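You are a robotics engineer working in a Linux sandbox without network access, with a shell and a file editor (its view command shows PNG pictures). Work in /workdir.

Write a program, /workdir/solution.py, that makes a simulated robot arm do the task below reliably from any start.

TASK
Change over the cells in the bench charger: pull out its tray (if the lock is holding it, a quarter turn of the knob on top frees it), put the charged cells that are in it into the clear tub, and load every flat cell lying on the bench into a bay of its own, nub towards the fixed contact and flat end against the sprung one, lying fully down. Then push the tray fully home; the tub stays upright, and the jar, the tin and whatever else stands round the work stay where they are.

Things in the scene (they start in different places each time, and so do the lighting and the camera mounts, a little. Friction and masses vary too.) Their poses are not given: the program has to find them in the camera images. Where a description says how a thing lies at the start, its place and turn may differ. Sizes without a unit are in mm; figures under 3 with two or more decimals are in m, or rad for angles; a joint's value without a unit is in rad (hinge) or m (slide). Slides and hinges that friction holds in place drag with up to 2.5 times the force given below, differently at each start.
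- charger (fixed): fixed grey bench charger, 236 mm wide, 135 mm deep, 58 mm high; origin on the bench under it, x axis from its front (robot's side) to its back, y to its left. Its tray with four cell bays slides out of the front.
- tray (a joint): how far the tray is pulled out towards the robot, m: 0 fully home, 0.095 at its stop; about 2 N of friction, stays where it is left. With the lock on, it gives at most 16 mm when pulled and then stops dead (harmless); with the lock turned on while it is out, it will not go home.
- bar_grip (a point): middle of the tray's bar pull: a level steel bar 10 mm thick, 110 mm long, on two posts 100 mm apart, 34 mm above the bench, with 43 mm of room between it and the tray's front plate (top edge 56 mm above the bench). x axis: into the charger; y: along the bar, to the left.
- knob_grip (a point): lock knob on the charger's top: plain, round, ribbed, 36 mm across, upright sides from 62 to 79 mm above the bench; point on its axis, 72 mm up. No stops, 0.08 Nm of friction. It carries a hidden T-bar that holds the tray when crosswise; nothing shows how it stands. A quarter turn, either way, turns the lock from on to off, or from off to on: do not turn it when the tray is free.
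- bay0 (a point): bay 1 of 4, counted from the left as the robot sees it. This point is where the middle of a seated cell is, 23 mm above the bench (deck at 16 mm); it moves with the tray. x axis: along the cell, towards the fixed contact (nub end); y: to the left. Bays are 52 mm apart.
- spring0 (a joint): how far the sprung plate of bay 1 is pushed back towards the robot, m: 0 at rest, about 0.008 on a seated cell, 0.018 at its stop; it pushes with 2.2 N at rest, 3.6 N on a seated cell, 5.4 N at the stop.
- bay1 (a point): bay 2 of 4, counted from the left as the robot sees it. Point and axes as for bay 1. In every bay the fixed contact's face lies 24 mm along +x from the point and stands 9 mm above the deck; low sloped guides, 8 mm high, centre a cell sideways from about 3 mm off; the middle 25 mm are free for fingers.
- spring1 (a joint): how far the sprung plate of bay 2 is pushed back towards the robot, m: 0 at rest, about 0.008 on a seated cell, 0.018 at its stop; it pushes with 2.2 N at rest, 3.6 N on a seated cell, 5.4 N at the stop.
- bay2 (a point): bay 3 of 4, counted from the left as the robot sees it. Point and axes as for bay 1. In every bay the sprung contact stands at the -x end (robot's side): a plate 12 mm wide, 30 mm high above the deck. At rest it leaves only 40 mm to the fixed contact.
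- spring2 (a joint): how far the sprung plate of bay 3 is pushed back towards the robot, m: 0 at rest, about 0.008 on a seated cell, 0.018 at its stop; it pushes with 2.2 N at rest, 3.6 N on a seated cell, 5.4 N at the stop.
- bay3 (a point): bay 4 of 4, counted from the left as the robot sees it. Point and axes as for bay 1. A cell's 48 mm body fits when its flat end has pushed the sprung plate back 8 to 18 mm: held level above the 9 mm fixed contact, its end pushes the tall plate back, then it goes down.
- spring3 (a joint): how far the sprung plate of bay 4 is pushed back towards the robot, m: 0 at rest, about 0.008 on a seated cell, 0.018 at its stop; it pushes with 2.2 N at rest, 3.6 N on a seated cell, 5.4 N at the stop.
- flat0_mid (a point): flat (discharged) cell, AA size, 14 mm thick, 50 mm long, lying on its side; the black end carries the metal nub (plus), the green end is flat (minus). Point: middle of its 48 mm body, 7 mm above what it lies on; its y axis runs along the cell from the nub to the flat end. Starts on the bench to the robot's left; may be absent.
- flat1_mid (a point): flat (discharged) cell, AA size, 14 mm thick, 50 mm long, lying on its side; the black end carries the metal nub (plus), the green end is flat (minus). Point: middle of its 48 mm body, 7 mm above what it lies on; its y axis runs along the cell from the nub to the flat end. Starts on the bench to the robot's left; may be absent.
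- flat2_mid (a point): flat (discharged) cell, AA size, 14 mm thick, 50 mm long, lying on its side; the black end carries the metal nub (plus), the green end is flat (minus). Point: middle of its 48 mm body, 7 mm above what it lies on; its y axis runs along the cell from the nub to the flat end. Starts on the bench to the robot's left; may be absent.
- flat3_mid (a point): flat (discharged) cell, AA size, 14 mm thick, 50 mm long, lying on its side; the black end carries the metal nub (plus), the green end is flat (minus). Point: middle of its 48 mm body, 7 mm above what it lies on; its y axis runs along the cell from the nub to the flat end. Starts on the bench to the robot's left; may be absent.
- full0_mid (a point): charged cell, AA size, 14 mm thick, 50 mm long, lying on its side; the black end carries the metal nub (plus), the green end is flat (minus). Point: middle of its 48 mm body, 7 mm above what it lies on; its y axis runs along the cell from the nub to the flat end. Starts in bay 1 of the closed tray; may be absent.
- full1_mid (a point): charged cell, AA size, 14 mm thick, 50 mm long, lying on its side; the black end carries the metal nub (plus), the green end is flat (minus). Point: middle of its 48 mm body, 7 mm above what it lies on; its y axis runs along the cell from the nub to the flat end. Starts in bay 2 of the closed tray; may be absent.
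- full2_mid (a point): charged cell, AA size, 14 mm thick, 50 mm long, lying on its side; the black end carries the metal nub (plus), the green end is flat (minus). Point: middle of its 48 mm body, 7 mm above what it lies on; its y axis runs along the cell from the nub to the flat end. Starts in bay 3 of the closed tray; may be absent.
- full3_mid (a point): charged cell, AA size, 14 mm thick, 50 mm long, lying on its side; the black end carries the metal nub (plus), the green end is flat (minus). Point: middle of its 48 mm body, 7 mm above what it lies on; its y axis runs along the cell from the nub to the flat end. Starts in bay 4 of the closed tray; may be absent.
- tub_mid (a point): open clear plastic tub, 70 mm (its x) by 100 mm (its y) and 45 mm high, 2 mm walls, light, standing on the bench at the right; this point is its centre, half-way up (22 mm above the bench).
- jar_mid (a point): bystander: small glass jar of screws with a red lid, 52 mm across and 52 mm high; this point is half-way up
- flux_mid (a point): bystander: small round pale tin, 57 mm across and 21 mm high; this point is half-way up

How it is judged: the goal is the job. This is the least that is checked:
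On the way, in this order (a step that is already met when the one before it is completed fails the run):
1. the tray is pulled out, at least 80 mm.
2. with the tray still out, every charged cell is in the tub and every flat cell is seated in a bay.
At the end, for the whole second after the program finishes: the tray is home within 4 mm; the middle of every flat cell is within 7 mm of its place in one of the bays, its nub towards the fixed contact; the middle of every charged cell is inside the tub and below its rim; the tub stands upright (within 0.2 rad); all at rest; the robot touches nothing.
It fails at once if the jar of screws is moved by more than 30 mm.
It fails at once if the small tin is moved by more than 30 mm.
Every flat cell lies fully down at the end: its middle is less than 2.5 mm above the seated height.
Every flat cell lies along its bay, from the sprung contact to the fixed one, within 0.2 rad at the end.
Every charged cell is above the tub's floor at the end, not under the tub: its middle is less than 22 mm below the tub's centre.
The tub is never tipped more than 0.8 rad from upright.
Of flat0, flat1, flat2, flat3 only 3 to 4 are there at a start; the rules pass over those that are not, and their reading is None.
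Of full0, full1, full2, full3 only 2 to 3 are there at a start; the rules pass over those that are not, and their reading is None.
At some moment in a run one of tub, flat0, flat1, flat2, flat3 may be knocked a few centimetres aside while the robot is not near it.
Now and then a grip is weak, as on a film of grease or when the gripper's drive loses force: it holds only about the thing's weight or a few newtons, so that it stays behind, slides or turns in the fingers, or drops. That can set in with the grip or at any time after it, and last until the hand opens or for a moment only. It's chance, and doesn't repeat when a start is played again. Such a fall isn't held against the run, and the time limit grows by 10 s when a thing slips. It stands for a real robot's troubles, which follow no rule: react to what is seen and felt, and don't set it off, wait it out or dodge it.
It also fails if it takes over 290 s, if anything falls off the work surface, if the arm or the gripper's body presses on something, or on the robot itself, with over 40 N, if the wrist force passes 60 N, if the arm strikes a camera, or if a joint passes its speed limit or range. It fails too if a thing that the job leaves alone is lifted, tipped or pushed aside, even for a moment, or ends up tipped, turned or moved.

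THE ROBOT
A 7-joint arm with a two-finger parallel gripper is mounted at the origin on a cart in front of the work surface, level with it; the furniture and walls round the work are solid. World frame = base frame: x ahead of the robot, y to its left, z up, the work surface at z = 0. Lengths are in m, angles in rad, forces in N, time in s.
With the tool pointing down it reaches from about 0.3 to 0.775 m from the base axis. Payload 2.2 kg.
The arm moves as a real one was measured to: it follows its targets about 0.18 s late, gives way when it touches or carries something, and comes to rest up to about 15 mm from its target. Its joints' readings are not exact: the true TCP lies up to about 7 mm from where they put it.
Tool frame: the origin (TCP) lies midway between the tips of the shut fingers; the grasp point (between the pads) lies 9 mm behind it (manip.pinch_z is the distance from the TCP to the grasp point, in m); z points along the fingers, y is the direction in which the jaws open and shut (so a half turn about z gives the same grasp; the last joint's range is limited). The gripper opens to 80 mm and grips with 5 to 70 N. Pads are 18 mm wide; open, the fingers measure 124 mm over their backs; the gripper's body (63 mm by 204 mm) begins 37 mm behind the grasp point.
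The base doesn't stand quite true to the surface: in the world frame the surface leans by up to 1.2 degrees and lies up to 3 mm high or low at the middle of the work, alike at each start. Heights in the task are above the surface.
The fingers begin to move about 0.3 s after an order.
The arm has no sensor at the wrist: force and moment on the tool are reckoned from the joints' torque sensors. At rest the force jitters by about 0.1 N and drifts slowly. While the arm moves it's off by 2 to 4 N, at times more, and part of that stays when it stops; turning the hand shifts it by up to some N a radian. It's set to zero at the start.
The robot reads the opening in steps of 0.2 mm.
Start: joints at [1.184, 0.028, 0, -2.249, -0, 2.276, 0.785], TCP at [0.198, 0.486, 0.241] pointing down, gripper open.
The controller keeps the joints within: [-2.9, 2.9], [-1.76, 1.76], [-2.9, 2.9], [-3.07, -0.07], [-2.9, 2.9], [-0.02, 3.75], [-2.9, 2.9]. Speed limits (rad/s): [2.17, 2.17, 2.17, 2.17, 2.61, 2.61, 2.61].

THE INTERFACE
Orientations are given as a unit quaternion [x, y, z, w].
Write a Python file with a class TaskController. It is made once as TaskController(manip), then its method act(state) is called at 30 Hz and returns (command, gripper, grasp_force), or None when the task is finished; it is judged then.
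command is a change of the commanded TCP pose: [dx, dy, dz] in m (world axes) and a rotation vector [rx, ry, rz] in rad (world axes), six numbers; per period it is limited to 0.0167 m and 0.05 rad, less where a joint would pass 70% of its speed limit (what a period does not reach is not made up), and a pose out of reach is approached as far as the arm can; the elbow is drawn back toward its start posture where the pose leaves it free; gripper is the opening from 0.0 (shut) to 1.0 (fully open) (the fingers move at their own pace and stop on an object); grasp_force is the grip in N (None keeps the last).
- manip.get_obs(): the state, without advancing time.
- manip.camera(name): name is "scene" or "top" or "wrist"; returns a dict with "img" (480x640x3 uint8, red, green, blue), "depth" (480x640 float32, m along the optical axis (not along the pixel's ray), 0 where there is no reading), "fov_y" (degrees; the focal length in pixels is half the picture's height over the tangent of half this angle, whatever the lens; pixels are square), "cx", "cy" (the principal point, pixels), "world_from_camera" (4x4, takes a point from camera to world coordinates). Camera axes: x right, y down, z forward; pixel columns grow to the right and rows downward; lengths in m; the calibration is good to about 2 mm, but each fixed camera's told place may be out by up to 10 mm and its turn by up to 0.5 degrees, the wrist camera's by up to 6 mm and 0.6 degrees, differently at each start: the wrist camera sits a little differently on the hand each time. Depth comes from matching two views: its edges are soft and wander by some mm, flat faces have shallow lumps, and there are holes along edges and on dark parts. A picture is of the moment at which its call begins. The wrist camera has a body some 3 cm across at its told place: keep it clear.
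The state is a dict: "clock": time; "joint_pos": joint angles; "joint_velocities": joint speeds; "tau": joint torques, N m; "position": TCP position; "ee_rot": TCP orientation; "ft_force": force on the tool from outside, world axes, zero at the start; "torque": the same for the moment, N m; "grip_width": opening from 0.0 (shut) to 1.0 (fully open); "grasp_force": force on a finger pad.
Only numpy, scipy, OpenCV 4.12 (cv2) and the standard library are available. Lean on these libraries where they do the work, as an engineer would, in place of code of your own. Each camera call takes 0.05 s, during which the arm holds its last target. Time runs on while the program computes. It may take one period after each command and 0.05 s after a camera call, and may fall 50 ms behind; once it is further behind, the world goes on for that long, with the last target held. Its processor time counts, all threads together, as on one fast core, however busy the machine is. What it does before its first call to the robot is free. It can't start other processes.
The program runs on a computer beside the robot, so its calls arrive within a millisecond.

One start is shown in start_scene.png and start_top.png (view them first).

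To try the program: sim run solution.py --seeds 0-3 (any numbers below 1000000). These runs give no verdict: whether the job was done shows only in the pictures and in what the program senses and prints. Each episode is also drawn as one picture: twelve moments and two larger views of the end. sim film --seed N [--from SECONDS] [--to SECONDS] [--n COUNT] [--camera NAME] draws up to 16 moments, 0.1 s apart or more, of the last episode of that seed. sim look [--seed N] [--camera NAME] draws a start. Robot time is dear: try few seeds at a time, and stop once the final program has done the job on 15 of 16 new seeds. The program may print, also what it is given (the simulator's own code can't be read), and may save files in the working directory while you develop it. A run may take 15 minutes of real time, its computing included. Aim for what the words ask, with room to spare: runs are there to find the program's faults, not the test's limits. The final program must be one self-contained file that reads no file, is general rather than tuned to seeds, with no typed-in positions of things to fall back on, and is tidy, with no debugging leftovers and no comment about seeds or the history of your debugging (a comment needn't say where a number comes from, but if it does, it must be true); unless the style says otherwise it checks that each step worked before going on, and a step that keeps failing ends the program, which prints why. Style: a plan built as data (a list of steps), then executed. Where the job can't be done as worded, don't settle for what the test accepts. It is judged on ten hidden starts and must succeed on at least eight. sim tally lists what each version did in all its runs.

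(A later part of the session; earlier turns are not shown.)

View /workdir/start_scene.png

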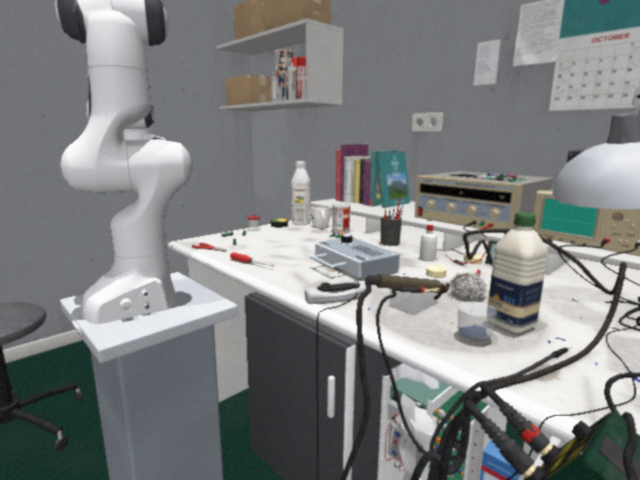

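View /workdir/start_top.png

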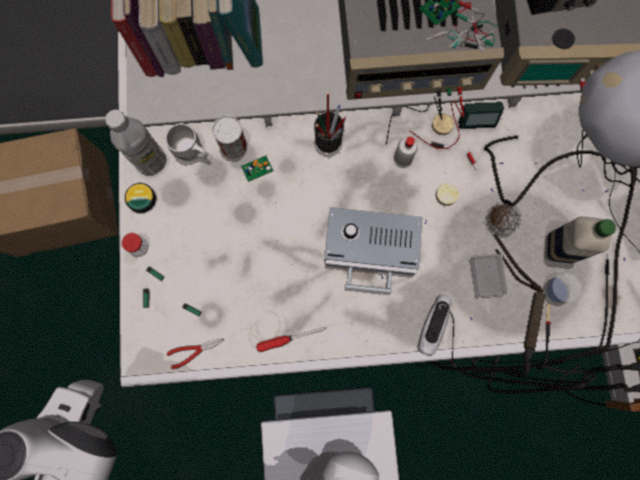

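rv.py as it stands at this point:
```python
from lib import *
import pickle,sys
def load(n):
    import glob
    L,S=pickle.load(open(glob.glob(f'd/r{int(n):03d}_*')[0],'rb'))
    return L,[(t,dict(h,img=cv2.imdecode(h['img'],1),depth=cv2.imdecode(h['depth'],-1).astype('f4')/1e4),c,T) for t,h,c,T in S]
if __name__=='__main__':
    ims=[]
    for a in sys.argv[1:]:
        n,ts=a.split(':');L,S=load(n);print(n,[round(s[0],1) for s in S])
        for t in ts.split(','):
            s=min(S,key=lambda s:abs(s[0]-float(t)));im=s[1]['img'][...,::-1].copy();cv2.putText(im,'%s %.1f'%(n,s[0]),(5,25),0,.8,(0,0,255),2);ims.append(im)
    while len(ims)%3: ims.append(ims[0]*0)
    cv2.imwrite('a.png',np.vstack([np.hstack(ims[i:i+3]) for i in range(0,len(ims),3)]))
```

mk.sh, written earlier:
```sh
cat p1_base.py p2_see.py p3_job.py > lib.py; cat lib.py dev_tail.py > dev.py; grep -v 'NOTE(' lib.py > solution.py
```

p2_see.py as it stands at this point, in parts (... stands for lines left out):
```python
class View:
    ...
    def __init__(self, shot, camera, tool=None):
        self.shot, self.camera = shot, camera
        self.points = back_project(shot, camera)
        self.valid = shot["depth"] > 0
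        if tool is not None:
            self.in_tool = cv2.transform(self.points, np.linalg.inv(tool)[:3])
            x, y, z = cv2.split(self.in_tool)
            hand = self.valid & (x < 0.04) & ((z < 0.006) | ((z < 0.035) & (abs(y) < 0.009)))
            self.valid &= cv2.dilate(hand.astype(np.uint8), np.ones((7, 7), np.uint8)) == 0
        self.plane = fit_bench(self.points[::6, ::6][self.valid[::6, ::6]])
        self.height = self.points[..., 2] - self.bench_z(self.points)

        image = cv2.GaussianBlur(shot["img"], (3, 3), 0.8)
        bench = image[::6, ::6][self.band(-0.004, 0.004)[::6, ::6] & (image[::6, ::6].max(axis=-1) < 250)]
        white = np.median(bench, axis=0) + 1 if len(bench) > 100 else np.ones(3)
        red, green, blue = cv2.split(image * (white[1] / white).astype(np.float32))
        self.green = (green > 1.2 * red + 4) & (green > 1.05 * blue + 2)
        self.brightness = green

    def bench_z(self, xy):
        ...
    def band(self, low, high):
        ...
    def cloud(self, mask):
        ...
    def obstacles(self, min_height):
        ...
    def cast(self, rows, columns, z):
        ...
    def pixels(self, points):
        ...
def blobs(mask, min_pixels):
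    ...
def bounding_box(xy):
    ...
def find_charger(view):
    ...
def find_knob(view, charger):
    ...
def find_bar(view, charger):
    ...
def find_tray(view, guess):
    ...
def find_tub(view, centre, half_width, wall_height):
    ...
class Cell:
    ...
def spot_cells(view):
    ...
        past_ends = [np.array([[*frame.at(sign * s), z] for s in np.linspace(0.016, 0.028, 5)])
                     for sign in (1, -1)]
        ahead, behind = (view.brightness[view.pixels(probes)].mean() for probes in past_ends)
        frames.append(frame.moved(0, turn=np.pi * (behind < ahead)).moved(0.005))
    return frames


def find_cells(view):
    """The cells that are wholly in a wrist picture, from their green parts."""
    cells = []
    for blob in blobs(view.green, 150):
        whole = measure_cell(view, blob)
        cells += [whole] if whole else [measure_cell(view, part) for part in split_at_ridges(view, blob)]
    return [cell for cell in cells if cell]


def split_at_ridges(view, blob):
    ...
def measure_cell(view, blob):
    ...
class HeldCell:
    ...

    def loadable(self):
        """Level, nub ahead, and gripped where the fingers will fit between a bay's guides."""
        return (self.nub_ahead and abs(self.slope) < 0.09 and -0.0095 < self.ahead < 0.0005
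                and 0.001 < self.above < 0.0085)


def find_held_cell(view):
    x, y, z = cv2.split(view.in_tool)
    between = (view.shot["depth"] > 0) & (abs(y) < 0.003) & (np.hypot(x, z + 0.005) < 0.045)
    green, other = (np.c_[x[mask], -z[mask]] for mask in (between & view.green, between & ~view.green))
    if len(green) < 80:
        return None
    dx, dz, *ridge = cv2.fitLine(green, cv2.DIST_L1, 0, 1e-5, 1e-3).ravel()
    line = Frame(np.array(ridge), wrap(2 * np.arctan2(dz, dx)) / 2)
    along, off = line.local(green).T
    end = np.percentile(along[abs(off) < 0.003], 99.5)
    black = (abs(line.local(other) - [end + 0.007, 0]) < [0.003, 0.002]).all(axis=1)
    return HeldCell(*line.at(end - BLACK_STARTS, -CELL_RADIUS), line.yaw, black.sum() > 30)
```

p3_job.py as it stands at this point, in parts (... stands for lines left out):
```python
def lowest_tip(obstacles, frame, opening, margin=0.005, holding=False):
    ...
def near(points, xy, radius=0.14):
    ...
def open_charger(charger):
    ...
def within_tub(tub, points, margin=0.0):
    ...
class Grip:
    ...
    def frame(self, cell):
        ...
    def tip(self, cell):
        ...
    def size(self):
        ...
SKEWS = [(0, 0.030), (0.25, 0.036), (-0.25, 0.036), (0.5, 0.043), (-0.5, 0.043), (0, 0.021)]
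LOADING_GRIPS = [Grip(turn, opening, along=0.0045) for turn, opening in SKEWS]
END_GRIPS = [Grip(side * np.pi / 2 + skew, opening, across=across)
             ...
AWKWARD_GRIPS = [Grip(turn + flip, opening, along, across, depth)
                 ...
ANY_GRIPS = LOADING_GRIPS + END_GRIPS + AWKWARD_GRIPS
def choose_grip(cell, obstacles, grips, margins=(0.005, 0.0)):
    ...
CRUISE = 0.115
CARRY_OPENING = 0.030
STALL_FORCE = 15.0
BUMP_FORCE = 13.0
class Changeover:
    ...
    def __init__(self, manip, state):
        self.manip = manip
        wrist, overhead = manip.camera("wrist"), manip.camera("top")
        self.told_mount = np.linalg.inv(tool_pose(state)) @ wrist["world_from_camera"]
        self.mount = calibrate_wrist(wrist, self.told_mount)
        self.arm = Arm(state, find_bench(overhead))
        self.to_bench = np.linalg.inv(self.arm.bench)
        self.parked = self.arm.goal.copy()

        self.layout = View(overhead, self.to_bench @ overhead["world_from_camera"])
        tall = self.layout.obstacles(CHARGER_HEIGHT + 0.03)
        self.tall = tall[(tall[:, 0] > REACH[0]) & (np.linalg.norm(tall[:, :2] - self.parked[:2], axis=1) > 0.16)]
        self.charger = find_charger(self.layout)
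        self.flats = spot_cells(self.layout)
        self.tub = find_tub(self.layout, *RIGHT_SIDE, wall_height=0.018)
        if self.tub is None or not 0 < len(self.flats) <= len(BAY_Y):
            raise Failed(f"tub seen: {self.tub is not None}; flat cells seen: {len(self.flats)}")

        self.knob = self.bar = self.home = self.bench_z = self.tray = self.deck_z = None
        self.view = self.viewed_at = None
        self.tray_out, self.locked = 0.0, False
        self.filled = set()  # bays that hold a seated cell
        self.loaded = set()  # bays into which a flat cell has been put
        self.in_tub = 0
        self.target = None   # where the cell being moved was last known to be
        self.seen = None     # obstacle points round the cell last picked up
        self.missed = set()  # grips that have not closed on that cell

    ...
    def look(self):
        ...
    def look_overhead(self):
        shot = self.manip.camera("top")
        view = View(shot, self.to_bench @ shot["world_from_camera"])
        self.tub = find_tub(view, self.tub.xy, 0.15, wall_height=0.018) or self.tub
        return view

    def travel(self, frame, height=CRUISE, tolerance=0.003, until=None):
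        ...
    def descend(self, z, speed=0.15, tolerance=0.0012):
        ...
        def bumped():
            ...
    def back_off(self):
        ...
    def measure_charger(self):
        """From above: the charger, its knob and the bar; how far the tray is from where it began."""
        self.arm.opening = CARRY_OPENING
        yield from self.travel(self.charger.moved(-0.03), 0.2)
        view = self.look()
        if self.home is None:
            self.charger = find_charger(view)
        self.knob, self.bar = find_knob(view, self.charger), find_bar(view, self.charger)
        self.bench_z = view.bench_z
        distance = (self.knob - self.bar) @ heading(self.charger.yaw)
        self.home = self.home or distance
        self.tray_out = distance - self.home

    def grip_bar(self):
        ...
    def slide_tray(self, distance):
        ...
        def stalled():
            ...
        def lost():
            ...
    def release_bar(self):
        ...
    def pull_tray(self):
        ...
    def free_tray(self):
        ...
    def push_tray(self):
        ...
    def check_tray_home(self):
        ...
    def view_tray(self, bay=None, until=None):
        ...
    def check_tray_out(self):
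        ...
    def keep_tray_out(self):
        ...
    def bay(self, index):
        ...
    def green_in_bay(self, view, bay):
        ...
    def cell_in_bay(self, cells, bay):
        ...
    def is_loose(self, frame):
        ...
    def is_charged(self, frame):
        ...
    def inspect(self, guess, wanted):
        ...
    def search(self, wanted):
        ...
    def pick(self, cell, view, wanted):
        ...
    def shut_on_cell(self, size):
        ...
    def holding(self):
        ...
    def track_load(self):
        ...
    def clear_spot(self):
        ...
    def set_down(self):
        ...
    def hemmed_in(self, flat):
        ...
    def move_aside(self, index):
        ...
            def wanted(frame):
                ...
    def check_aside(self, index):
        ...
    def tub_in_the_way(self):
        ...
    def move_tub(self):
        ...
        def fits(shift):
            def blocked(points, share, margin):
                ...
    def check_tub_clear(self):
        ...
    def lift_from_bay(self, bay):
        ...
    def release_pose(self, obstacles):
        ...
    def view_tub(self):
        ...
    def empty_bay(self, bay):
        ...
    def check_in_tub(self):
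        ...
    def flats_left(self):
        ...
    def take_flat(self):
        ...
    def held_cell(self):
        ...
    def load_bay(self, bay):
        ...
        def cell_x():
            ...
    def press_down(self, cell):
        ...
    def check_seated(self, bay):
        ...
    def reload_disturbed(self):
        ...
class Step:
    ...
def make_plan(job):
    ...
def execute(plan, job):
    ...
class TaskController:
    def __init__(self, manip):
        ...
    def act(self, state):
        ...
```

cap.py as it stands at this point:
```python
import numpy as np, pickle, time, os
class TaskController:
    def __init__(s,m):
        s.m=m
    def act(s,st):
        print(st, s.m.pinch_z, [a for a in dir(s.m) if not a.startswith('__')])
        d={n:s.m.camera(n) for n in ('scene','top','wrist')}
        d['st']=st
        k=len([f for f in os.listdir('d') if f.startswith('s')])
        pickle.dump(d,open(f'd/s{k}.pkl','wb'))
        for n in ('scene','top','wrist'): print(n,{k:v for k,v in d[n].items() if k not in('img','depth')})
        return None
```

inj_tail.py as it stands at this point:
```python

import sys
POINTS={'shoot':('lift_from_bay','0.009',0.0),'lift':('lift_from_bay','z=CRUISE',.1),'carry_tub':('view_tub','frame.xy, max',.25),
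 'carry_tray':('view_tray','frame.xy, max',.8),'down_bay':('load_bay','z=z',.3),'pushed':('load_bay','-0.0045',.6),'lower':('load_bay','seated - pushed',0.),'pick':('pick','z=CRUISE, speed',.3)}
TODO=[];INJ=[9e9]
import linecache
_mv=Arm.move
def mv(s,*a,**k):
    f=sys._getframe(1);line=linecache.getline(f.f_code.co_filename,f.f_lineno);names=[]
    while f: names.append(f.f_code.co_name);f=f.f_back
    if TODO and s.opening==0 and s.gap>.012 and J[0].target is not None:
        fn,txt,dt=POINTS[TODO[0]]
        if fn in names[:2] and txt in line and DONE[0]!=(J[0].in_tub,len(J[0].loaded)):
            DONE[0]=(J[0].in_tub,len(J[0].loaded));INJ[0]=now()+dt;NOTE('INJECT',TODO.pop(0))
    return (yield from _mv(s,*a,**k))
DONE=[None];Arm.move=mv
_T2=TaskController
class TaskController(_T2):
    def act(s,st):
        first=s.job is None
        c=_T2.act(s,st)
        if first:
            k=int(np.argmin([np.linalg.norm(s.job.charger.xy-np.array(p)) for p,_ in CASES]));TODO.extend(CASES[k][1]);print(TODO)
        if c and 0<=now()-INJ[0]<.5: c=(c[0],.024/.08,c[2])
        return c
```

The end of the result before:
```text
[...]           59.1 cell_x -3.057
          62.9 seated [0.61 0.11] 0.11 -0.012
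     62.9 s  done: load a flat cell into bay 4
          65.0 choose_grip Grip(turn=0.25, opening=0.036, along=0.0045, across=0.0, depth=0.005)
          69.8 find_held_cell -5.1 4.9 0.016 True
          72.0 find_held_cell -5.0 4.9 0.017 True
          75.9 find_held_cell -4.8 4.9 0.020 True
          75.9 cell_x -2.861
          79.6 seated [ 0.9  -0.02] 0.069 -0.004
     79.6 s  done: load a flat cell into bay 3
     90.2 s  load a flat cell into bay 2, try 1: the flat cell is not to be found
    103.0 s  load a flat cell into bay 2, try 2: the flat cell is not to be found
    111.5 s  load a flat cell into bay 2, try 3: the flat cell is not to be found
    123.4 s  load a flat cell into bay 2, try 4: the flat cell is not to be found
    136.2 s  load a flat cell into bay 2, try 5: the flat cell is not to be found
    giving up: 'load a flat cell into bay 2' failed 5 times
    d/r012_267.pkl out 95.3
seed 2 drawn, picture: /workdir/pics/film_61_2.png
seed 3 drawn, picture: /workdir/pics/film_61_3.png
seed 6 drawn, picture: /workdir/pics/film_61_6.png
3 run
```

```bash
cd /workdir; python3 rv.py 12:0,82,85,90.2 13:40.2,45.7,51; cat > a11.py <<'E'
from rv import *
np.set_printoptions(precision=1,suppress=True,linewidth=200)
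L,S=load(13)
for l in L[::3]:
    if 42.3<l['clock']<44.6 or 47.8<l['clock']<49.9: print('%.1f'%l['clock'],l['goal'][:3]*1e3,l['pos']*1e3,l['ft_force'],'%.1f %.1f'%(l['grip_width']*80,l['grasp_force']))
E
python3 a11.py
```

View /workdir/a.png

```text
12 [0, 2.9, 14.2, 15.3, 22.2, 26.6, 28.6, 32.2, 34.1, 40.0, 42.0, 45.7, 48.5, 52.9, 55.2, 59.1, 62.9, 65.0, 69.8, 72.0, 75.9, 79.6, 82.9, 85.6, 90.2, 96.2, 98.9, 103.0, 108.9, 111.5, 115.2, 117.9, 121.9, 123.4, 129.5, 132.2, 136.2]
13 [0, 2.9, 32.1, 33.0, 40.2, 45.7, 51.0, 55.2, 57.0, 60.8, 62.8, 68.2, 70.1, 74.0, 76.5, 81.0, 83.1, 87.2, 91.0, 92.9, 97.6, 99.2, 102.8, 106.8, 108.7, 113.8, 115.7, 119.9, 123.5, 123.5, 124.5, 135.1]
42.4 [526.3 -18.8  20. ] [523.1 -17.6  19.4] [-0.5 -2.2  0.8] 30.1 0.0
42.5 [526.3 -18.8  20. ] [524.4 -18.   19.4] [-1.2 -1.8  0.5] 30.1 0.0
42.6 [526.3 -18.8  20. ] [526.2 -18.   20.4] [-1.7 -1.8  2.4] 30.1 0.0
42.7 [526.3 -18.8  20. ] [526.7 -18.   20.6] [-2.2 -2.8  1.5] 30.1 0.0
42.8 [526.3 -18.8  20. ] [526.8 -18.   20.6] [-2.4 -2.4  1.3] 30.1 0.0
42.9 [526.3 -18.8  20. ] [526.8 -18.   20.6] [-2.6 -2.8  1.2] 30.1 0.0
43.0 [526.3 -18.8  20. ] [526.8 -18.   20.6] [-2.8 -2.8  1.2] 30.1 0.0
43.1 [526.3 -18.8  20. ] [526.8 -18.   20.6] [-2.8 -2.7  1.3] 26.7 0.0
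43.2 [526.3 -18.8  20. ] [526.8 -18.   20.6] [-2.9 -2.8  1.1] 17.7 0.0
43.3 [526.3 -18.8  20. ] [526.8 -18.   20.6] [-3.  -2.9  1.2] 14.1 44.7
43.4 [526.3 -18.8  24.7] [526.8 -18.   20.6] [-2.8 -2.8  1.3] 14.1 44.7
43.5 [526.3 -18.8  37.9] [527.  -18.   21.1] [-2.9 -2.7  1. ] 14.3 2.7
43.6 [526.3 -18.8  57. ] [528.  -18.1  24.5] [-2.6 -0.8 -0.9] 14.3 2.1
43.7 [526.3 -18.8  78.1] [529.3 -18.2  33.9] [-3.6 -2.7 -1.1] 14.1 2.1
43.8 [526.3 -18.8  97.1] [531.3 -18.4  50.6] [-2.3 -2.2 -1.3] 2.4 0.0
43.9 [526.3 -18.8 110.3] [532.9 -18.7  72.5] [-3.1 -2.2 -2.1] 0.5 0.0
44.0 [526.3 -18.8 115. ] [533.  -18.9  94.8] [-3.  -2.2  0.3] 0.5 0.0
44.1 [526.3 -18.8 115. ] [531.4 -18.9 112. ] [-2.1 -1.5 -0.6] 0.5 0.0
44.2 [526.3 -18.8 115. ] [529.7 -18.9 119.7] [-1.3 -2.6  0.7] 0.5 0.0
44.3 [526.3 -18.8 115. ] [527.2 -18.8 117.8] [-2.8 -2.5  0.3] 0.5 0.0
44.4 [526.3 -18.8 115. ] [525.7 -18.8 114.6] [-3.4 -1.8 -0.9] 0.5 0.0
44.5 [525.2 -18.7 113. ] [525.2 -18.7 112.9] [-3.4 -3.4  0.9] 0.5 0.0
47.9 [528.  -19.1  20.1] [529.1 -18.9  20.9] [-2.8 -0.7 -0.1] 30.1 0.0
48.0 [528.  -19.1  20.1] [529.  -18.9  20.9] [-2.4 -0.7 -0.3] 30.1 0.0
48.0 [528.  -19.1  20.1] [528.9 -18.9  20.8] [-2.3 -0.7  0. ] 30.1 0.0
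48.1 [528.  -19.1  20.1] [528.9 -18.9  20.8] [-2.  -0.8 -0.1] 30.1 0.0
48.2 [528.  -19.1  20.1] [528.9 -18.9  20.8] [-2.  -0.9 -0.2] 30.1 0.0
48.4 [528.  -19.1  20.1] [528.9 -18.9  20.9] [-1.9 -1.  -0.1] 30.1 0.0
48.5 [528.  -19.1  20.1] [528.9 -18.9  20.8] [-1.9 -0.9 -0.1] 23.8 0.0
48.5 [528.  -19.1  20.1] [528.9 -18.9  20.8] [-1.8 -1.1  0.3] 14.3 2.0
48.6 [528.  -19.1  20.7] [528.9 -18.9  20.8] [-1.9 -1.  -0.3] 14.1 44.9
48.8 [528.  -19.1  28.4] [528.9 -18.9  20.9] [-1.9 -0.9  0.3] 14.3 10.7
48.9 [528.  -19.1  43.8] [529.3 -18.9  21.8] [-2.8 -1.1 -1.1] 14.3 1.0
49.0 [528.  -19.1  64. ] [530.1 -19.   26.9] [-2.5  0.2 -1.6] 14.3 1.0
49.0 [528.  -19.1  84.9] [531.7 -19.1  38.8] [-2.9 -2.6 -3.1] 9.5 0.0
49.1 [528.  -19.1 102.3] [533.6 -19.3  57.6] [-0.2 -2.2 -3.1] 1.2 0.0
49.2 [528.  -19.1 112.9] [534.7 -19.5  80.2] [-2.9 -1.6 -0.9] 0.5 0.0
49.4 [528.  -19.1 115. ] [534.2 -19.6 101.4] [-1.8 -1.5 -1.6] 0.5 0.0
49.5 [528.  -19.1 115. ] [532.5 -19.6 115.8] [-1.6 -2.4 -1.3] 0.5 0.0
49.5 [528.  -19.1 115. ] [530.7 -19.6 119.6] [-2.4 -1.3  1.4] 0.5 0.0
49.6 [528.  -19.1 115. ] [528.2 -19.5 116.6] [-2.5 -1.2  0.3] 0.5 0.0
49.8 [528.  -19.1 115. ] [527.  -19.4 113.8] [-3.  -1.5 -0.6] 0.5 0.0
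49.9 [526.8 -19.4 113.4] [526.9 -19.4 112.8] [-2.5  0.3 -1.5] 0.5 0.0
```

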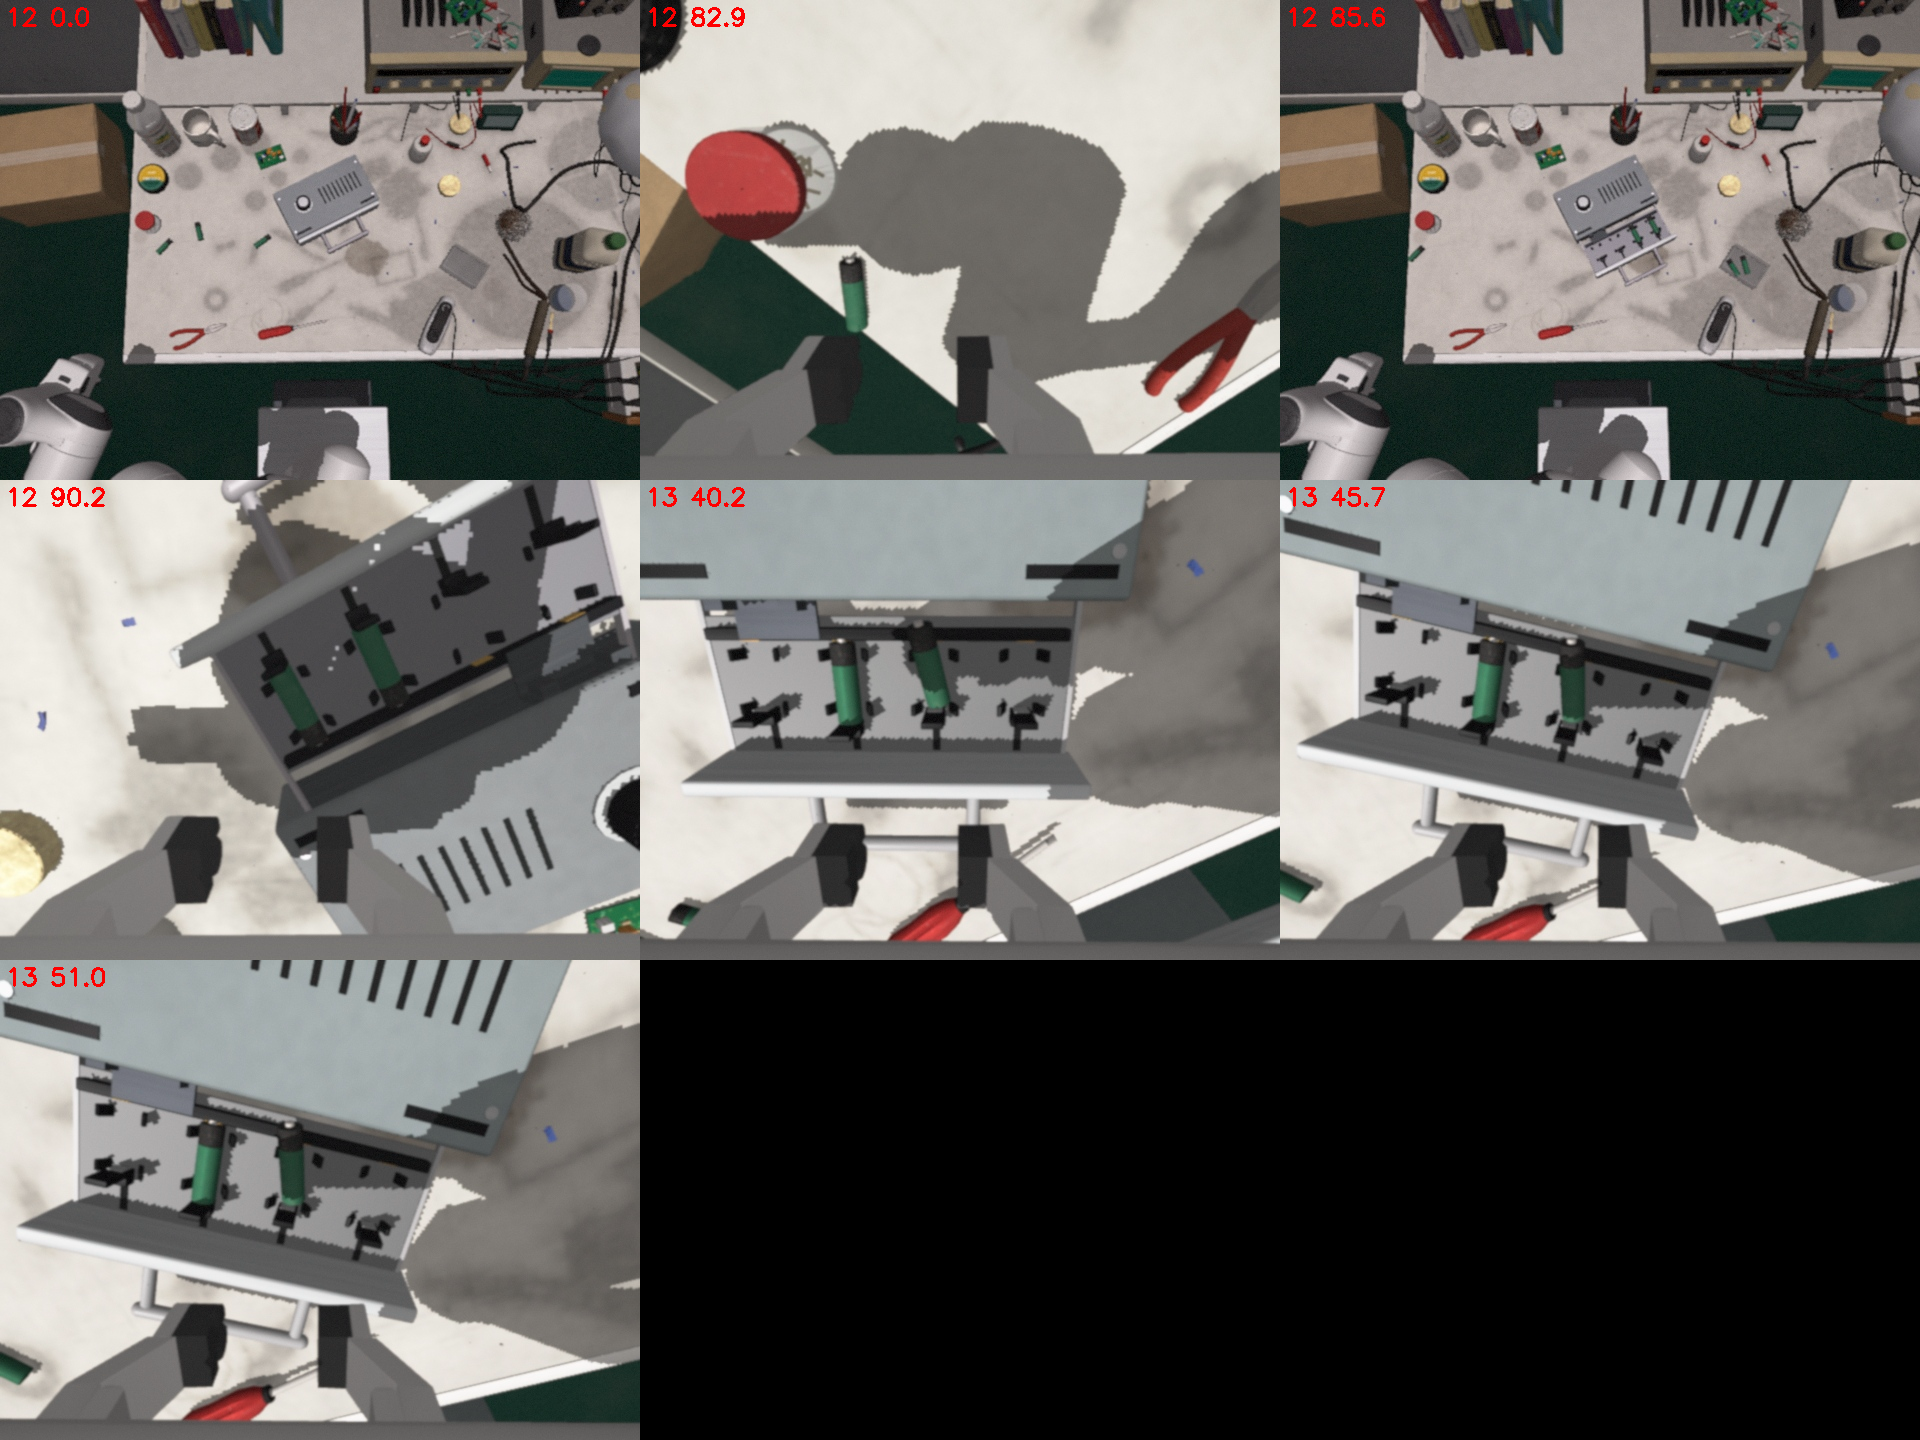

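```bash
cd /workdir; python3 - <<'E'
def rep(a,b,n=1):
    global s
    assert s.count(a)>=1,a
    s=s.replace(a,b)
s=open('p2_see.py').read()
rep('''        self.green = (green > 1.2 * red + 4) & (green > 1.05 * blue + 2)
''','''        # The floor beyond the bench's edge is green too.
        above_floor = cv2.medianBlur(((shot["depth"] > 0) & (self.height > -0.01)).astype(np.uint8), 5)
        self.green = (green > 1.2 * red + 4) & (green > 1.05 * blue + 2) & (above_floor > 0)
''')
open('p2_see.py','w').write(s)
s=open('p3_job.py').read()
rep('''        view = View(shot, self.to_bench @ shot["world_from_camera"])
''','''        camera = self.to_bench @ shot["world_from_camera"]
        camera[:2, 3] += self.overhead_shift
        view = View(shot, camera)
''')
rep('''            self.charger = find_charger(view)
''','''            rough, self.charger = self.charger, find_charger(view)
            self.overhead_shift += self.charger.xy - rough.xy
''')
rep("        self.view = self.viewed_at = None\n","        self.view = self.viewed_at = None\n        self.overhead_shift = np.zeros(2)  # makes the overhead camera agree with the wrist camera\n")
open('p3_job.py','w').write(s)
E
sh mk.sh; cat > t4.py <<'E'
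from rv import *
import glob
np.set_printoptions(precision=0,suppress=True,linewidth=200)
L,S=load(12)
for t in (82.9,85.6):
    s=min(S,key=lambda s:abs(s[0]-t));v=View(*s[1:])
    if s[3] is None: print([f.xy*1e3 for f in spot_cells(v)])
    else:
        for c in find_cells(v): print(c.frame.xy*1e3,c.frame.yaw,c.height,choose_grip(c,v.obstacles(.005),ANY_GRIPS))
out=[]
for k in range(32):
    d=pickle.load(open(f'd/s{k}.pkl','rb'));b=find_bench(d['top']);out.append(len(spot_cells(View(d['top'],np.linalg.inv(b)@d['top']['world_from_camera']))))
print(out,'before: 4 3 3 3 4 3 4 3 3 3 4 4 3 3 4 4 4 3 4 3 3 3 4 3 4 3 4 3 3 3 3 4')
# does the floor mask cost any detections on the saved wrist pictures?
src=open('lib.py').read().replace(' & (above_floor > 0)','');old={'__name__':'rv'};exec(src,old);n=0
for r in (0,2,3,7,11,13,14):
    for s in load(r)[1]:
        if s[3] is None: continue
        a,b=View(*s[1:]),old['View'](*s[1:]);ca,cb=find_cells(a),old['find_cells'](b);ha,hb=find_held_cell(a),old['find_held_cell'](b);n+=1
        if len(ca)!=len(cb) or (ha is None)!=(hb is None) or (ha and abs(ha.ahead-hb.ahead)>3e-4): print(r,round(s[0],1),len(ca),len(cb),ha,hb)
print(n)
E
python3 t4.py
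```

```text
[549. 476.] 5.528372352262611 0.00703686241400535 Grip(turn=0, opening=0.03, along=0.0045, across=0.0, depth=0.005)
[array([ 595., -149.]), array([ 571., -102.]), array([540., 469.]), array([ 499., -379.]), array([ 493., -347.])]
[4, 3, 3, 3, 4, 3, 4, 3, 3, 3, 4, 4, 3, 3, 4, 4, 4, 3, 4, 3, 3, 3, 4, 3, 4, 3, 4, 3, 3, 3, 3, 4] before: 4 3 3 3 4 3 4 3 3 3 4 4 3 3 4 4 4 3 4 3 3 3 4 3 4 3 4 3 3 3 3 4
299
```

```bash
cd /workdir; sed -i "s/'seated - pushed',0\./'seated - held.above - 0.002',0.1/" inj_tail.py; cat > c1.py <<'E'
CASES=[((.6,0),['lower'])]
_cs=Changeover.check_seated;ONCE=[1]
def cs(s,bay):
    if ONCE and len(s.loaded)==1:
        ONCE.pop();v=yield from s.view_tray(bay);NOTE('INJECT press');yield from s.press_down(s.cell_in_bay(find_cells(v),bay))
    yield from _cs(s,bay)
Changeover.check_seated=cs
E
cat dev.py inj_tail.py c1.py > inj.py; sim run inj.py --seeds 3,7 | grep -v -e ' 0.0 choose'
```

```bash
cd /workdir; awk 'length>110{print FILENAME":"FNR": "length}' p?_*.py; sed -n '/^CRUISE/,/the plan$/p' p3_job.py | head -330
```

```text
seed 3: ran (138.71 s, 0.28 s of it while the program computed)
  peaks (forces smoothed over 0.04 s; joint_speed as a share of its limit): {'wrist_N': 16.72, 'joint_speed': 0.57}
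  printed:
    ['lower']
      2.9 s  done: measure the charger
     14.2 s  done: pull the tray out
          22.8 release 0.036 [0. 0.] -0.524
          26.5 tub green 0.835
     26.5 s  done: move the charged cell from bay 2 to the tub
          36.2 release 0.036 [0. 0.] -0.524
          39.9 tub green 1.737
     39.9 s  done: move the charged cell from bay 1 to the tub
          43.0 choose_grip Grip(turn=0, opening=0.03, along=0.0045, across=0.0, depth=0.005)
          47.5 find_held_cell -6.1 4.2 0.015 True
          49.8 find_held_cell -6.1 4.2 0.014 True
          53.6 find_held_cell -6.2 4.1 0.014 True
          53.6 cell_x -3.159
          53.6 INJECT lower
     57.2 s  load a flat cell into bay 4, try 1: the cell is not seated
          63.9 choose_grip Grip(turn=0.25, opening=0.036, along=0.0045, across=0.0, depth=0.005)
          68.9 find_held_cell -5.3 4.6 0.017 True
          71.0 find_held_cell -5.2 4.7 0.016 True
          75.0 find_held_cell -5.3 4.6 0.014 True
          75.0 cell_x -3.194
          78.7 seated [0.53 1.62] 0.18 -0.004
     78.7 s  done: load a flat cell into bay 4
          85.5 choose_grip Grip(turn=0, opening=0.03, along=0.0045, across=0.0, depth=0.005)
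          90.1 find_held_cell -6.3 3.8 0.018 True
          92.7 find_held_cell -6.1 3.9 0.016 True
          96.4 find_held_cell -6.1 3.9 0.016 True
          96.4 cell_x -3.339
          99.7 INJECT press
          105.8 seated [ 0.78 -0.59] -0.037 -0.005
    105.8 s  done: load a flat cell into bay 3
    111.2 s  load a flat cell into bay 2, try 1: the flat cell is not to be found
    117.5 s  load a flat cell into bay 2, try 2: the flat cell is not to be found
    123.8 s  load a flat cell into bay 2, try 3: the flat cell is not to be found
    130.2 s  load a flat cell into bay 2, try 4: the flat cell is not to be found
    136.5 s  load a flat cell into bay 2, try 5: the flat cell is not to be found
    giving up: 'load a flat cell into bay 2' failed 5 times
    d/r015_418.pkl out 94.9
seed 7: ran (156.06 s, 0.54 s of it while the program computed)
  peaks (forces smoothed over 0.04 s; joint_speed as a share of its limit): {'wrist_N': 23.23, 'joint_speed': 0.58}
  printed:
    ['lower']
      2.8 s  done: measure the charger
          4.1 tub shift [-20.   0.]
     10.9 s  done: move the tub clear of the tray
     20.1 s  pull the tray out, try 1: the lock holds the tray
     42.0 s  done: pull the tray out
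          49.7 release 0.037 [0. 0.] -2.618
          53.6 tub green 0.826
     53.6 s  done: move the charged cell from bay 4 to the tub
          62.2 release 0.037 [0. 0.] -2.618
          66.2 tub green 1.648
     66.2 s  done: move the charged cell from bay 2 to the tub
          75.3 release 0.037 [0. 0.] -2.618
          79.3 tub green 1.995
     79.3 s  done: move the charged cell from bay 1 to the tub
          81.6 choose_grip Grip(turn=0.5, opening=0.043, along=0.0045, across=0.0, depth=0.005)
          86.6 find_held_cell -3.8 5.1 0.005 True
          88.3 find_held_cell -3.6 5.2 0.008 True
          92.2 find_held_cell -3.9 5.1 0.005 True
          92.2 cell_x -3.503
          92.2 INJECT lower
          95.6 seated [ 0.84 -0.42] 8.574 -0.013
          101.9 seated [ 0.53 -0.36] 0.044 0.005
    101.9 s  done: load a flat cell into bay 4
          104.2 choose_grip Grip(turn=0, opening=0.03, along=0.0045, across=0.0, depth=0.005)
          108.7 find_held_cell -5.8 4.4 0.000 True
          110.6 find_held_cell -5.7 4.4 0.003 True
          114.4 find_held_cell -5.7 4.4 0.004 True
          114.4 cell_x -3.065
          118.0 INJECT press
          124.3 seated [ 0.73 -0.45] 0.019 0.003
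    124.3 s  done: load a flat cell into bay 3
          127.1 choose_grip Grip(turn=0.25, opening=0.036, along=0.0045, across=0.0, depth=0.005)
          128.5 choose_grip Grip(turn=0.25, opening=0.036, along=0.0045, across=0.0, depth=0.005)
          133.0 find_held_cell -5.3 4.6 0.008 True
          135.2 find_held_cell -5.4 4.7 0.008 True
          139.2 find_held_cell -5.5 4.6 0.007 True
          139.2 cell_x -3.258
          142.9 seated [ 0.79 -0.84] -0.007 0.002
    142.9 s  done: load a flat cell into bay 2
    143.8 s  done: look over the loaded bays
    154.4 s  done: push the tray home
    d/r016_419.pkl out 0.3
seed 3 drawn, picture: /workdir/pics/film_63_3.png
seed 7 drawn, picture: /workdir/pics/film_63_7.png
2 run
```

```text
p2_see.py:235: 114
p2_see.py:250: 111
p3_job.py:116: 114
p3_job.py:447: 114
p3_job.py:484: 116
CRUISE = 0.115
CARRY_OPENING = 0.030
STALL_FORCE = 15.0
BUMP_FORCE = 13.0


class Changeover:
    """What is known about the bench, and the actions and checks that the plan is made of."""

    def __init__(self, manip, state):
        self.manip = manip
        wrist, overhead = manip.camera("wrist"), manip.camera("top")
        self.told_mount = np.linalg.inv(tool_pose(state)) @ wrist["world_from_camera"]
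        self.mount = calibrate_wrist(wrist, self.told_mount)
        self.arm = Arm(state, find_bench(overhead))
        self.to_bench = np.linalg.inv(self.arm.bench)
        self.parked = self.arm.goal.copy()

        self.layout = View(overhead, self.to_bench @ overhead["world_from_camera"])
        tall = self.layout.obstacles(CHARGER_HEIGHT + 0.03)
        self.tall = tall[(tall[:, 0] > REACH[0]) & (np.linalg.norm(tall[:, :2] - self.parked[:2], axis=1) > 0.16)]
        self.charger = find_charger(self.layout)
        self.flats = spot_cells(self.layout)
        self.tub = find_tub(self.layout, *RIGHT_SIDE, wall_height=0.018)
        if self.tub is None or not 0 < len(self.flats) <= len(BAY_Y):
            raise Failed(f"tub seen: {self.tub is not None}; flat cells seen: {len(self.flats)}")

        self.knob = self.bar = self.home = self.bench_z = self.tray = self.deck_z = None
        self.view = self.viewed_at = None
        self.overhead_shift = np.zeros(2)  # makes the overhead camera agree with the wrist camera
        self.tray_out, self.locked = 0.0, False
        self.filled = set()  # bays that hold a seated cell
        self.loaded = set()  # bays into which a flat cell has been put
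        self.in_tub = 0
        self.target = None   # where the cell being moved was last known to be
        self.seen = None     # obstacle points round the cell last picked up
        self.missed = set()  # grips that have not closed on that cell

    # ------------------------------------------------------------ looking and getting about

    def look(self):
        """The wrist camera's view; one picture serves until the next command."""
        if self.viewed_at != self.arm.state["clock"]:
            shot = self.manip.camera("wrist")
            tool = self.to_bench @ shot["world_from_camera"] @ np.linalg.inv(self.told_mount)
            self.view, self.viewed_at = View(shot, tool @ self.mount, tool), self.arm.state["clock"]
        return self.view

    def look_overhead(self):
        shot = self.manip.camera("top")
        camera = self.to_bench @ shot["world_from_camera"]
        camera[:2, 3] += self.overhead_shift
        view = View(shot, camera)
        self.tub = find_tub(view, self.tub.xy, 0.15, wall_height=0.018) or self.tub
        return view

    def travel(self, frame, height=CRUISE, tolerance=0.003, until=None):
        """Go to a frame at this height, or higher if something tall stands on the way."""
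        arm, yaw = self.arm, wrist_yaw(frame)
        if yaw is None or np.linalg.norm(frame.xy) > REACH[1]:
            raise Failed("the place is out of reach")
        needed = []
        for x, y, turn in np.linspace(arm.goal[[0, 1, 3]], [*frame.xy, yaw], 10):
            pose = Frame(np.array([x, y]), turn)
            needed.append(lowest_tip(near(self.tall, pose.xy), pose, MAX_OPENING, 0.02) + 0.02)
        clear = max(needed + [min(height, CRUISE)])
        if arm.goal[2] < clear - 0.005:
            yield from arm.move(z=clear, until=until)
        yield from arm.move(frame.xy, max(height, clear), yaw, until=until)
        yield from arm.settle(tolerance)

    def descend(self, z, speed=0.15, tolerance=0.0012):
        """Go straight down, but no further than to the first thing that is in the way."""
        arm = self.arm
        rest = arm.force[2]

        def bumped():
            return arm.force[2] - rest > BUMP_FORCE

        if (yield from arm.move(z=z, speed=speed, until=bumped)) or bumped():
            raise Failed("the hand met something on its way down")
        yield from arm.settle(tolerance, timeout=1.0)

    def back_off(self):
        """After a failure: let go of the bar or the knob, and go up."""
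        self.arm.relax()
        if self.target is None and self.arm.opening == 0:
            yield from self.arm.fingers(self.arm.gap + 0.016)
        yield from self.arm.move(z=max(self.arm.goal[2], CRUISE), speed=0.2)
        yield from self.arm.settle(0.003)

    # ------------------------------------------------------------ the tray and its lock

    def measure_charger(self):
        """From above: the charger, its knob and the bar; how far the tray is from where it began."""
        self.arm.opening = CARRY_OPENING
        yield from self.travel(self.charger.moved(-0.03), 0.2)
        view = self.look()
        if self.home is None:
            rough, self.charger = self.charger, find_charger(view)
            self.overhead_shift += self.charger.xy - rough.xy
        self.knob, self.bar = find_knob(view, self.charger), find_bar(view, self.charger)
        self.bench_z = view.bench_z
        distance = (self.knob - self.bar) @ heading(self.charger.yaw)
        self.home = self.home or distance
        self.tray_out = distance - self.home

    def grip_bar(self):
        self.arm.opening = 0.032
        yield from self.travel(Frame(self.bar, self.charger.yaw + np.pi / 2))
        yield from self.descend(self.bench_z(self.bar) + BAR_HEIGHT - self.manip.pinch_z, 0.2, 0.002)
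        yield from self.arm.fingers(0, 40)
        if abs(self.arm.gap - 2 * BAR_RADIUS) > 0.004:
            raise Failed("the fingers did not shut on the bar")

    def slide_tray(self, distance):
        """Move the gripped bar inwards (outwards if negative) until it stops dead, if it does."""
        arm = self.arm
        way = np.sign(distance) * heading(self.charger.yaw)
        rest, start, places = arm.force, arm.position, deque(maxlen=4)

        def stalled():
            places.append(arm.position[:2] @ way)
            return (rest - arm.force)[:2] @ way > STALL_FORCE and np.ptp(places) < 0.001

        def lost():
            return abs(arm.gap - 2 * BAR_RADIUS) > 0.008

        end = arm.goal[:2] + way * (abs(distance) + 0.055)
        yield from arm.move(end, speed=0.08, compliant=True, until=lambda: stalled() or lost())
        yield from arm.wait(0.15, compliant=True)
        stopped_dead = (rest - arm.force)[:2] @ way > 0.8 * STALL_FORCE and not lost()
        arm.relax()
        yield from arm.wait(0.2, compliant=True)
        shift = (arm.position - start)[:2] @ heading(self.charger.yaw)
        self.bar = self.bar + shift * heading(self.charger.yaw)
        self.tray_out -= shift
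        return stopped_dead

    def release_bar(self):
        yield from self.arm.fingers(0.030)
        yield from self.arm.move(z=CRUISE)

    def pull_tray(self):
        yield from self.grip_bar()
        stopped_dead = yield from self.slide_tray(min(self.tray_out - TRAY_TRAVEL, -0.001))
        self.locked = stopped_dead and self.tray_out < TRAY_TRAVEL / 2
        if self.locked:
            yield from self.slide_tray(max(self.tray_out, 0.001))
        yield from self.release_bar()
        self.tray = Frame(self.bar, self.charger.yaw).moved(-BAR_X)
        if self.locked:
            raise Failed("the lock holds the tray")

    def free_tray(self):
        """Turn the knob if the lock was felt to hold; if not, see where the tray was left."""
        if not self.locked:
            yield from self.measure_charger()
            return
        arm = self.arm
        arm.opening = 0.058
        yield from self.travel(Frame(self.knob, np.pi / 4))
        yield from self.descend(self.bench_z(self.knob) + KNOB_GRIP_HEIGHT)
        yield from arm.fingers(0, 40)
        if abs(arm.gap - KNOB_DIAMETER) > 0.005:
            raise Failed("the fingers did not shut on the knob")
        yield from arm.move(yaw=arm.goal[3] - np.pi / 2)
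        yield from arm.settle(0.002, timeout=0.8)
        self.locked = False
        yield from arm.fingers(0.058)
        yield from arm.move(z=CRUISE)

    def push_tray(self):
        yield from self.grip_bar()
        yield from self.slide_tray(max(self.tray_out, 0.001))
        yield from self.release_bar()

    def check_tray_home(self):
        yield from self.measure_charger()
        if self.tray_out > 0.0025:
            raise Failed(f"the tray is still {self.tray_out * 1000:.0f} mm out")

    def view_tray(self, bay=None, until=None):
        """Measure the open tray from above it, on this bay's side. Returns the view."""
        y = 0 if bay is None else 0.6 * BAY_Y[bay]
        yield from self.travel(self.tray.moved(-0.022, y), tolerance=0.0015, until=until)
        view = self.look()
        self.tray, deck_height, self.tray_out = find_tray(view, self.tray)
        self.deck_z = lambda xy: view.bench_z(xy) + deck_height
        self.bar = self.tray.at(BAR_X)
        return view

    def check_tray_out(self):
        view = yield from self.view_tray()
        if self.tray_out < TRAY_TRAVEL - 0.005:
            raise Failed(f"the tray is only {self.tray_out * 1000:.0f} mm out")
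        self.filled = {bay for bay in range(len(BAY_Y)) if self.green_in_bay(view, bay)}

    def keep_tray_out(self):
        if self.tray_out < TRAY_TRAVEL - 0.008:
            yield from self.pull_tray()
            yield from self.view_tray()

    def bay(self, index):
        return self.tray.moved(0, BAY_Y[index])

    def green_in_bay(self, view, bay):
        green = view.cloud(view.green & view.band(DECK_HEIGHT, CHARGER_HEIGHT))
        return (abs(self.bay(bay).local(green)) < [0.025, 0.01]).all(axis=1).sum() > 150

    def cell_in_bay(self, cells, bay):
        """The cell that lies along the bay between its contacts, nub to the fixed one, if any."""
        for cell in cells:
            if ((abs(self.bay(bay).local(cell.frame.xy)) < [0.004, 0.004]).all()
                    and abs(wrap(cell.frame.yaw - self.tray.yaw)) < 0.12):
                return cell
        return None

    # ------------------------------------------------------------ finding and picking up cells

    def is_loose(self, frame):
        """Neither in the tub nor in a bay that is known to be filled."""
        return not within_tub(self.tub, frame.xy, 0.004) and not any(
            (abs(self.bay(bay).local(frame.xy)) < [0.012, 0.009]).all() for bay in self.filled)

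    def is_charged(self, frame):
        """Loose, and either on the tray or away from the flat cells that wait on the bench."""
        on_tray = (abs(self.tray.local(frame.xy)) < [0.05, 0.11]).all()
        return self.is_loose(frame) and (
            on_tray or all(np.linalg.norm(frame.xy - flat.xy) > 0.08 for flat in self.flats))

    def inspect(self, guess, wanted):
        """Look round a place for a wanted cell. Returns the nearest and the view, or None."""
        turns = (0, 0.5, -0.5, np.pi)
        poses = (guess.moved(0, turn=turn).moved(-0.025) for turn in turns)
        pose = next((pose for pose in poses if wrist_yaw(pose) is not None), guess)
        self.arm.opening = CARRY_OPENING
        yield from self.travel(pose, 0.125, tolerance=0.002)
        view = self.look()
        if np.linalg.norm(guess.xy - self.tub.xy) < 0.12:
            self.tub = find_tub(view, self.tub.xy, 0.14, wall_height=0.03) or self.tub
        cells = [cell for cell in find_cells(view) if wanted(cell.frame)]
        cells.sort(key=lambda cell: np.linalg.norm(cell.frame.xy - guess.xy))
        return (cells[0], view) if cells else None

    def search(self, wanted):
        """Find the target cell where it was last known to be, or else from overhead."""
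        found = yield from self.inspect(self.target, wanted)
        if found is None:
            yield from self.travel(Frame(self.parked[:2], self.parked[3]), self.parked[2], 0.01)
            spots = [spot for spot in spot_cells(self.look_overhead()) if wanted(spot)]
            spots.sort(key=lambda spot: np.linalg.norm(spot.xy - self.target.xy))
            for spot in spots:
                found = found or (yield from self.inspect(spot, wanted))
        return found

    def pick(self, cell, view, wanted):
        """Take a loose cell with the best grip that has room, and lift it."""
        arm = self.arm
        self.seen = np.empty((0, 3))
        for _ in range(3):
            self.target = cell.frame
            self.seen = np.vstack([self.seen, view.obstacles(0.005)])
            grip = choose_grip(cell, self.seen, [grip for grip in ANY_GRIPS if grip not in self.missed])
            if grip is None:
                raise Failed("there is no room to grip the cell")
            frame = grip.frame(cell)
            if (abs(wrist_yaw(frame) - arm.goal[3]) < 0.55
                    and np.linalg.norm(frame.xy - arm.goal[:2]) < 0.055):
                break
            found = yield from self.inspect(frame, wanted)
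            if found is None:
                raise Failed("the cell is no longer in view")
            cell, view = found
        else:
            raise Failed("the views of the cell do not agree")
        arm.opening = grip.opening
        self.missed.add(grip)
        yield from arm.move(frame.xy, CRUISE - 0.02, wrist_yaw(frame))
        yield from arm.settle(0.003)
        yield from self.descend(view.bench_z(frame.xy) + max(grip.tip(cell), 0.002))
        yield from self.shut_on_cell(grip.size())
        self.missed.clear()
        yield from arm.move(z=CRUISE, speed=0.25)
        yield from arm.settle(0.004)
        if not self.holding():
            raise Failed("the cell did not come up with the hand")

    def shut_on_cell(self, size):
        yield from self.arm.fingers(0, 45)
        if abs(self.arm.gap - size) > 0.004:
            yield from self.arm.fingers(max(self.arm.gap + 0.008, 0.022))
            raise Failed("the fingers did not shut on the cell")

    def holding(self):
        """Whether a cell is felt between the fingers and seen there."""
        if self.arm.opening > 0 or self.arm.gap < CELL_RADIUS:
            return False
        view = self.look()
        close = np.linalg.norm(view.in_tool[view.green & (view.shot["depth"] > 0)], axis=1) < 0.045
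        return close.sum() > 80

    def track_load(self):
        """Called while carrying: keeps the place up to which the cell was still in the fingers."""
        if self.arm.opening == 0 and self.arm.gap > 1.7 * CELL_RADIUS:
            self.target = Frame(self.arm.position[:2], self.arm.goal[3])

    def clear_spot(self):
        """The nearest patch of bare bench with room for the hand all round, on the cells' side."""
        layout = self.layout
        height = cv2.medianBlur(np.where(layout.valid, layout.height, 1).astype(np.float32), 5)
        scale = np.median(layout.shot["depth"][abs(height) < 0.004]) / focal_length(layout.shot)
        room = ndimage.distance_transform_edt((abs(height) < 0.007) & ~layout.green) * scale
        headroom = ndimage.distance_transform_edt((height < 0.035) | ~layout.valid) * scale
        spots = layout.points[(room > 0.04) & (headroom > 0.12) & layout.valid][::3, :2]
        reach = np.linalg.norm(spots, axis=1)
        x, y = self.charger.local(spots).T
        beside_tray = np.hypot(np.maximum(-x - 0.17, 0), np.maximum(y - CHARGER_WIDTH / 2, 0))
        spots = spots[(reach > 0.4) & (reach < 0.7) & (y > 0) & (beside_tray > 0.12)]
        others = np.vstack([flat.xy for flat in self.flats] + [self.seen[self.seen[:, 2] > 0.009, :2]])
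        gaps = KDTree(others).query(spots)[0]
        if not len(spots) or gaps.max() < 0.04:
            raise Failed("there is no clear place to put the cell down")
        spots = spots[gaps >= min(0.06, gaps.max())]
        return spots[np.linalg.norm(spots - self.arm.goal[:2], axis=1).argmin()]

    def set_down(self):
        """Lay the held cell on a clear patch, to be gripped afresh."""
        arm = self.arm
        held = find_held_cell(self.look()) if arm.gap < 3 * CELL_RADIUS else None
```

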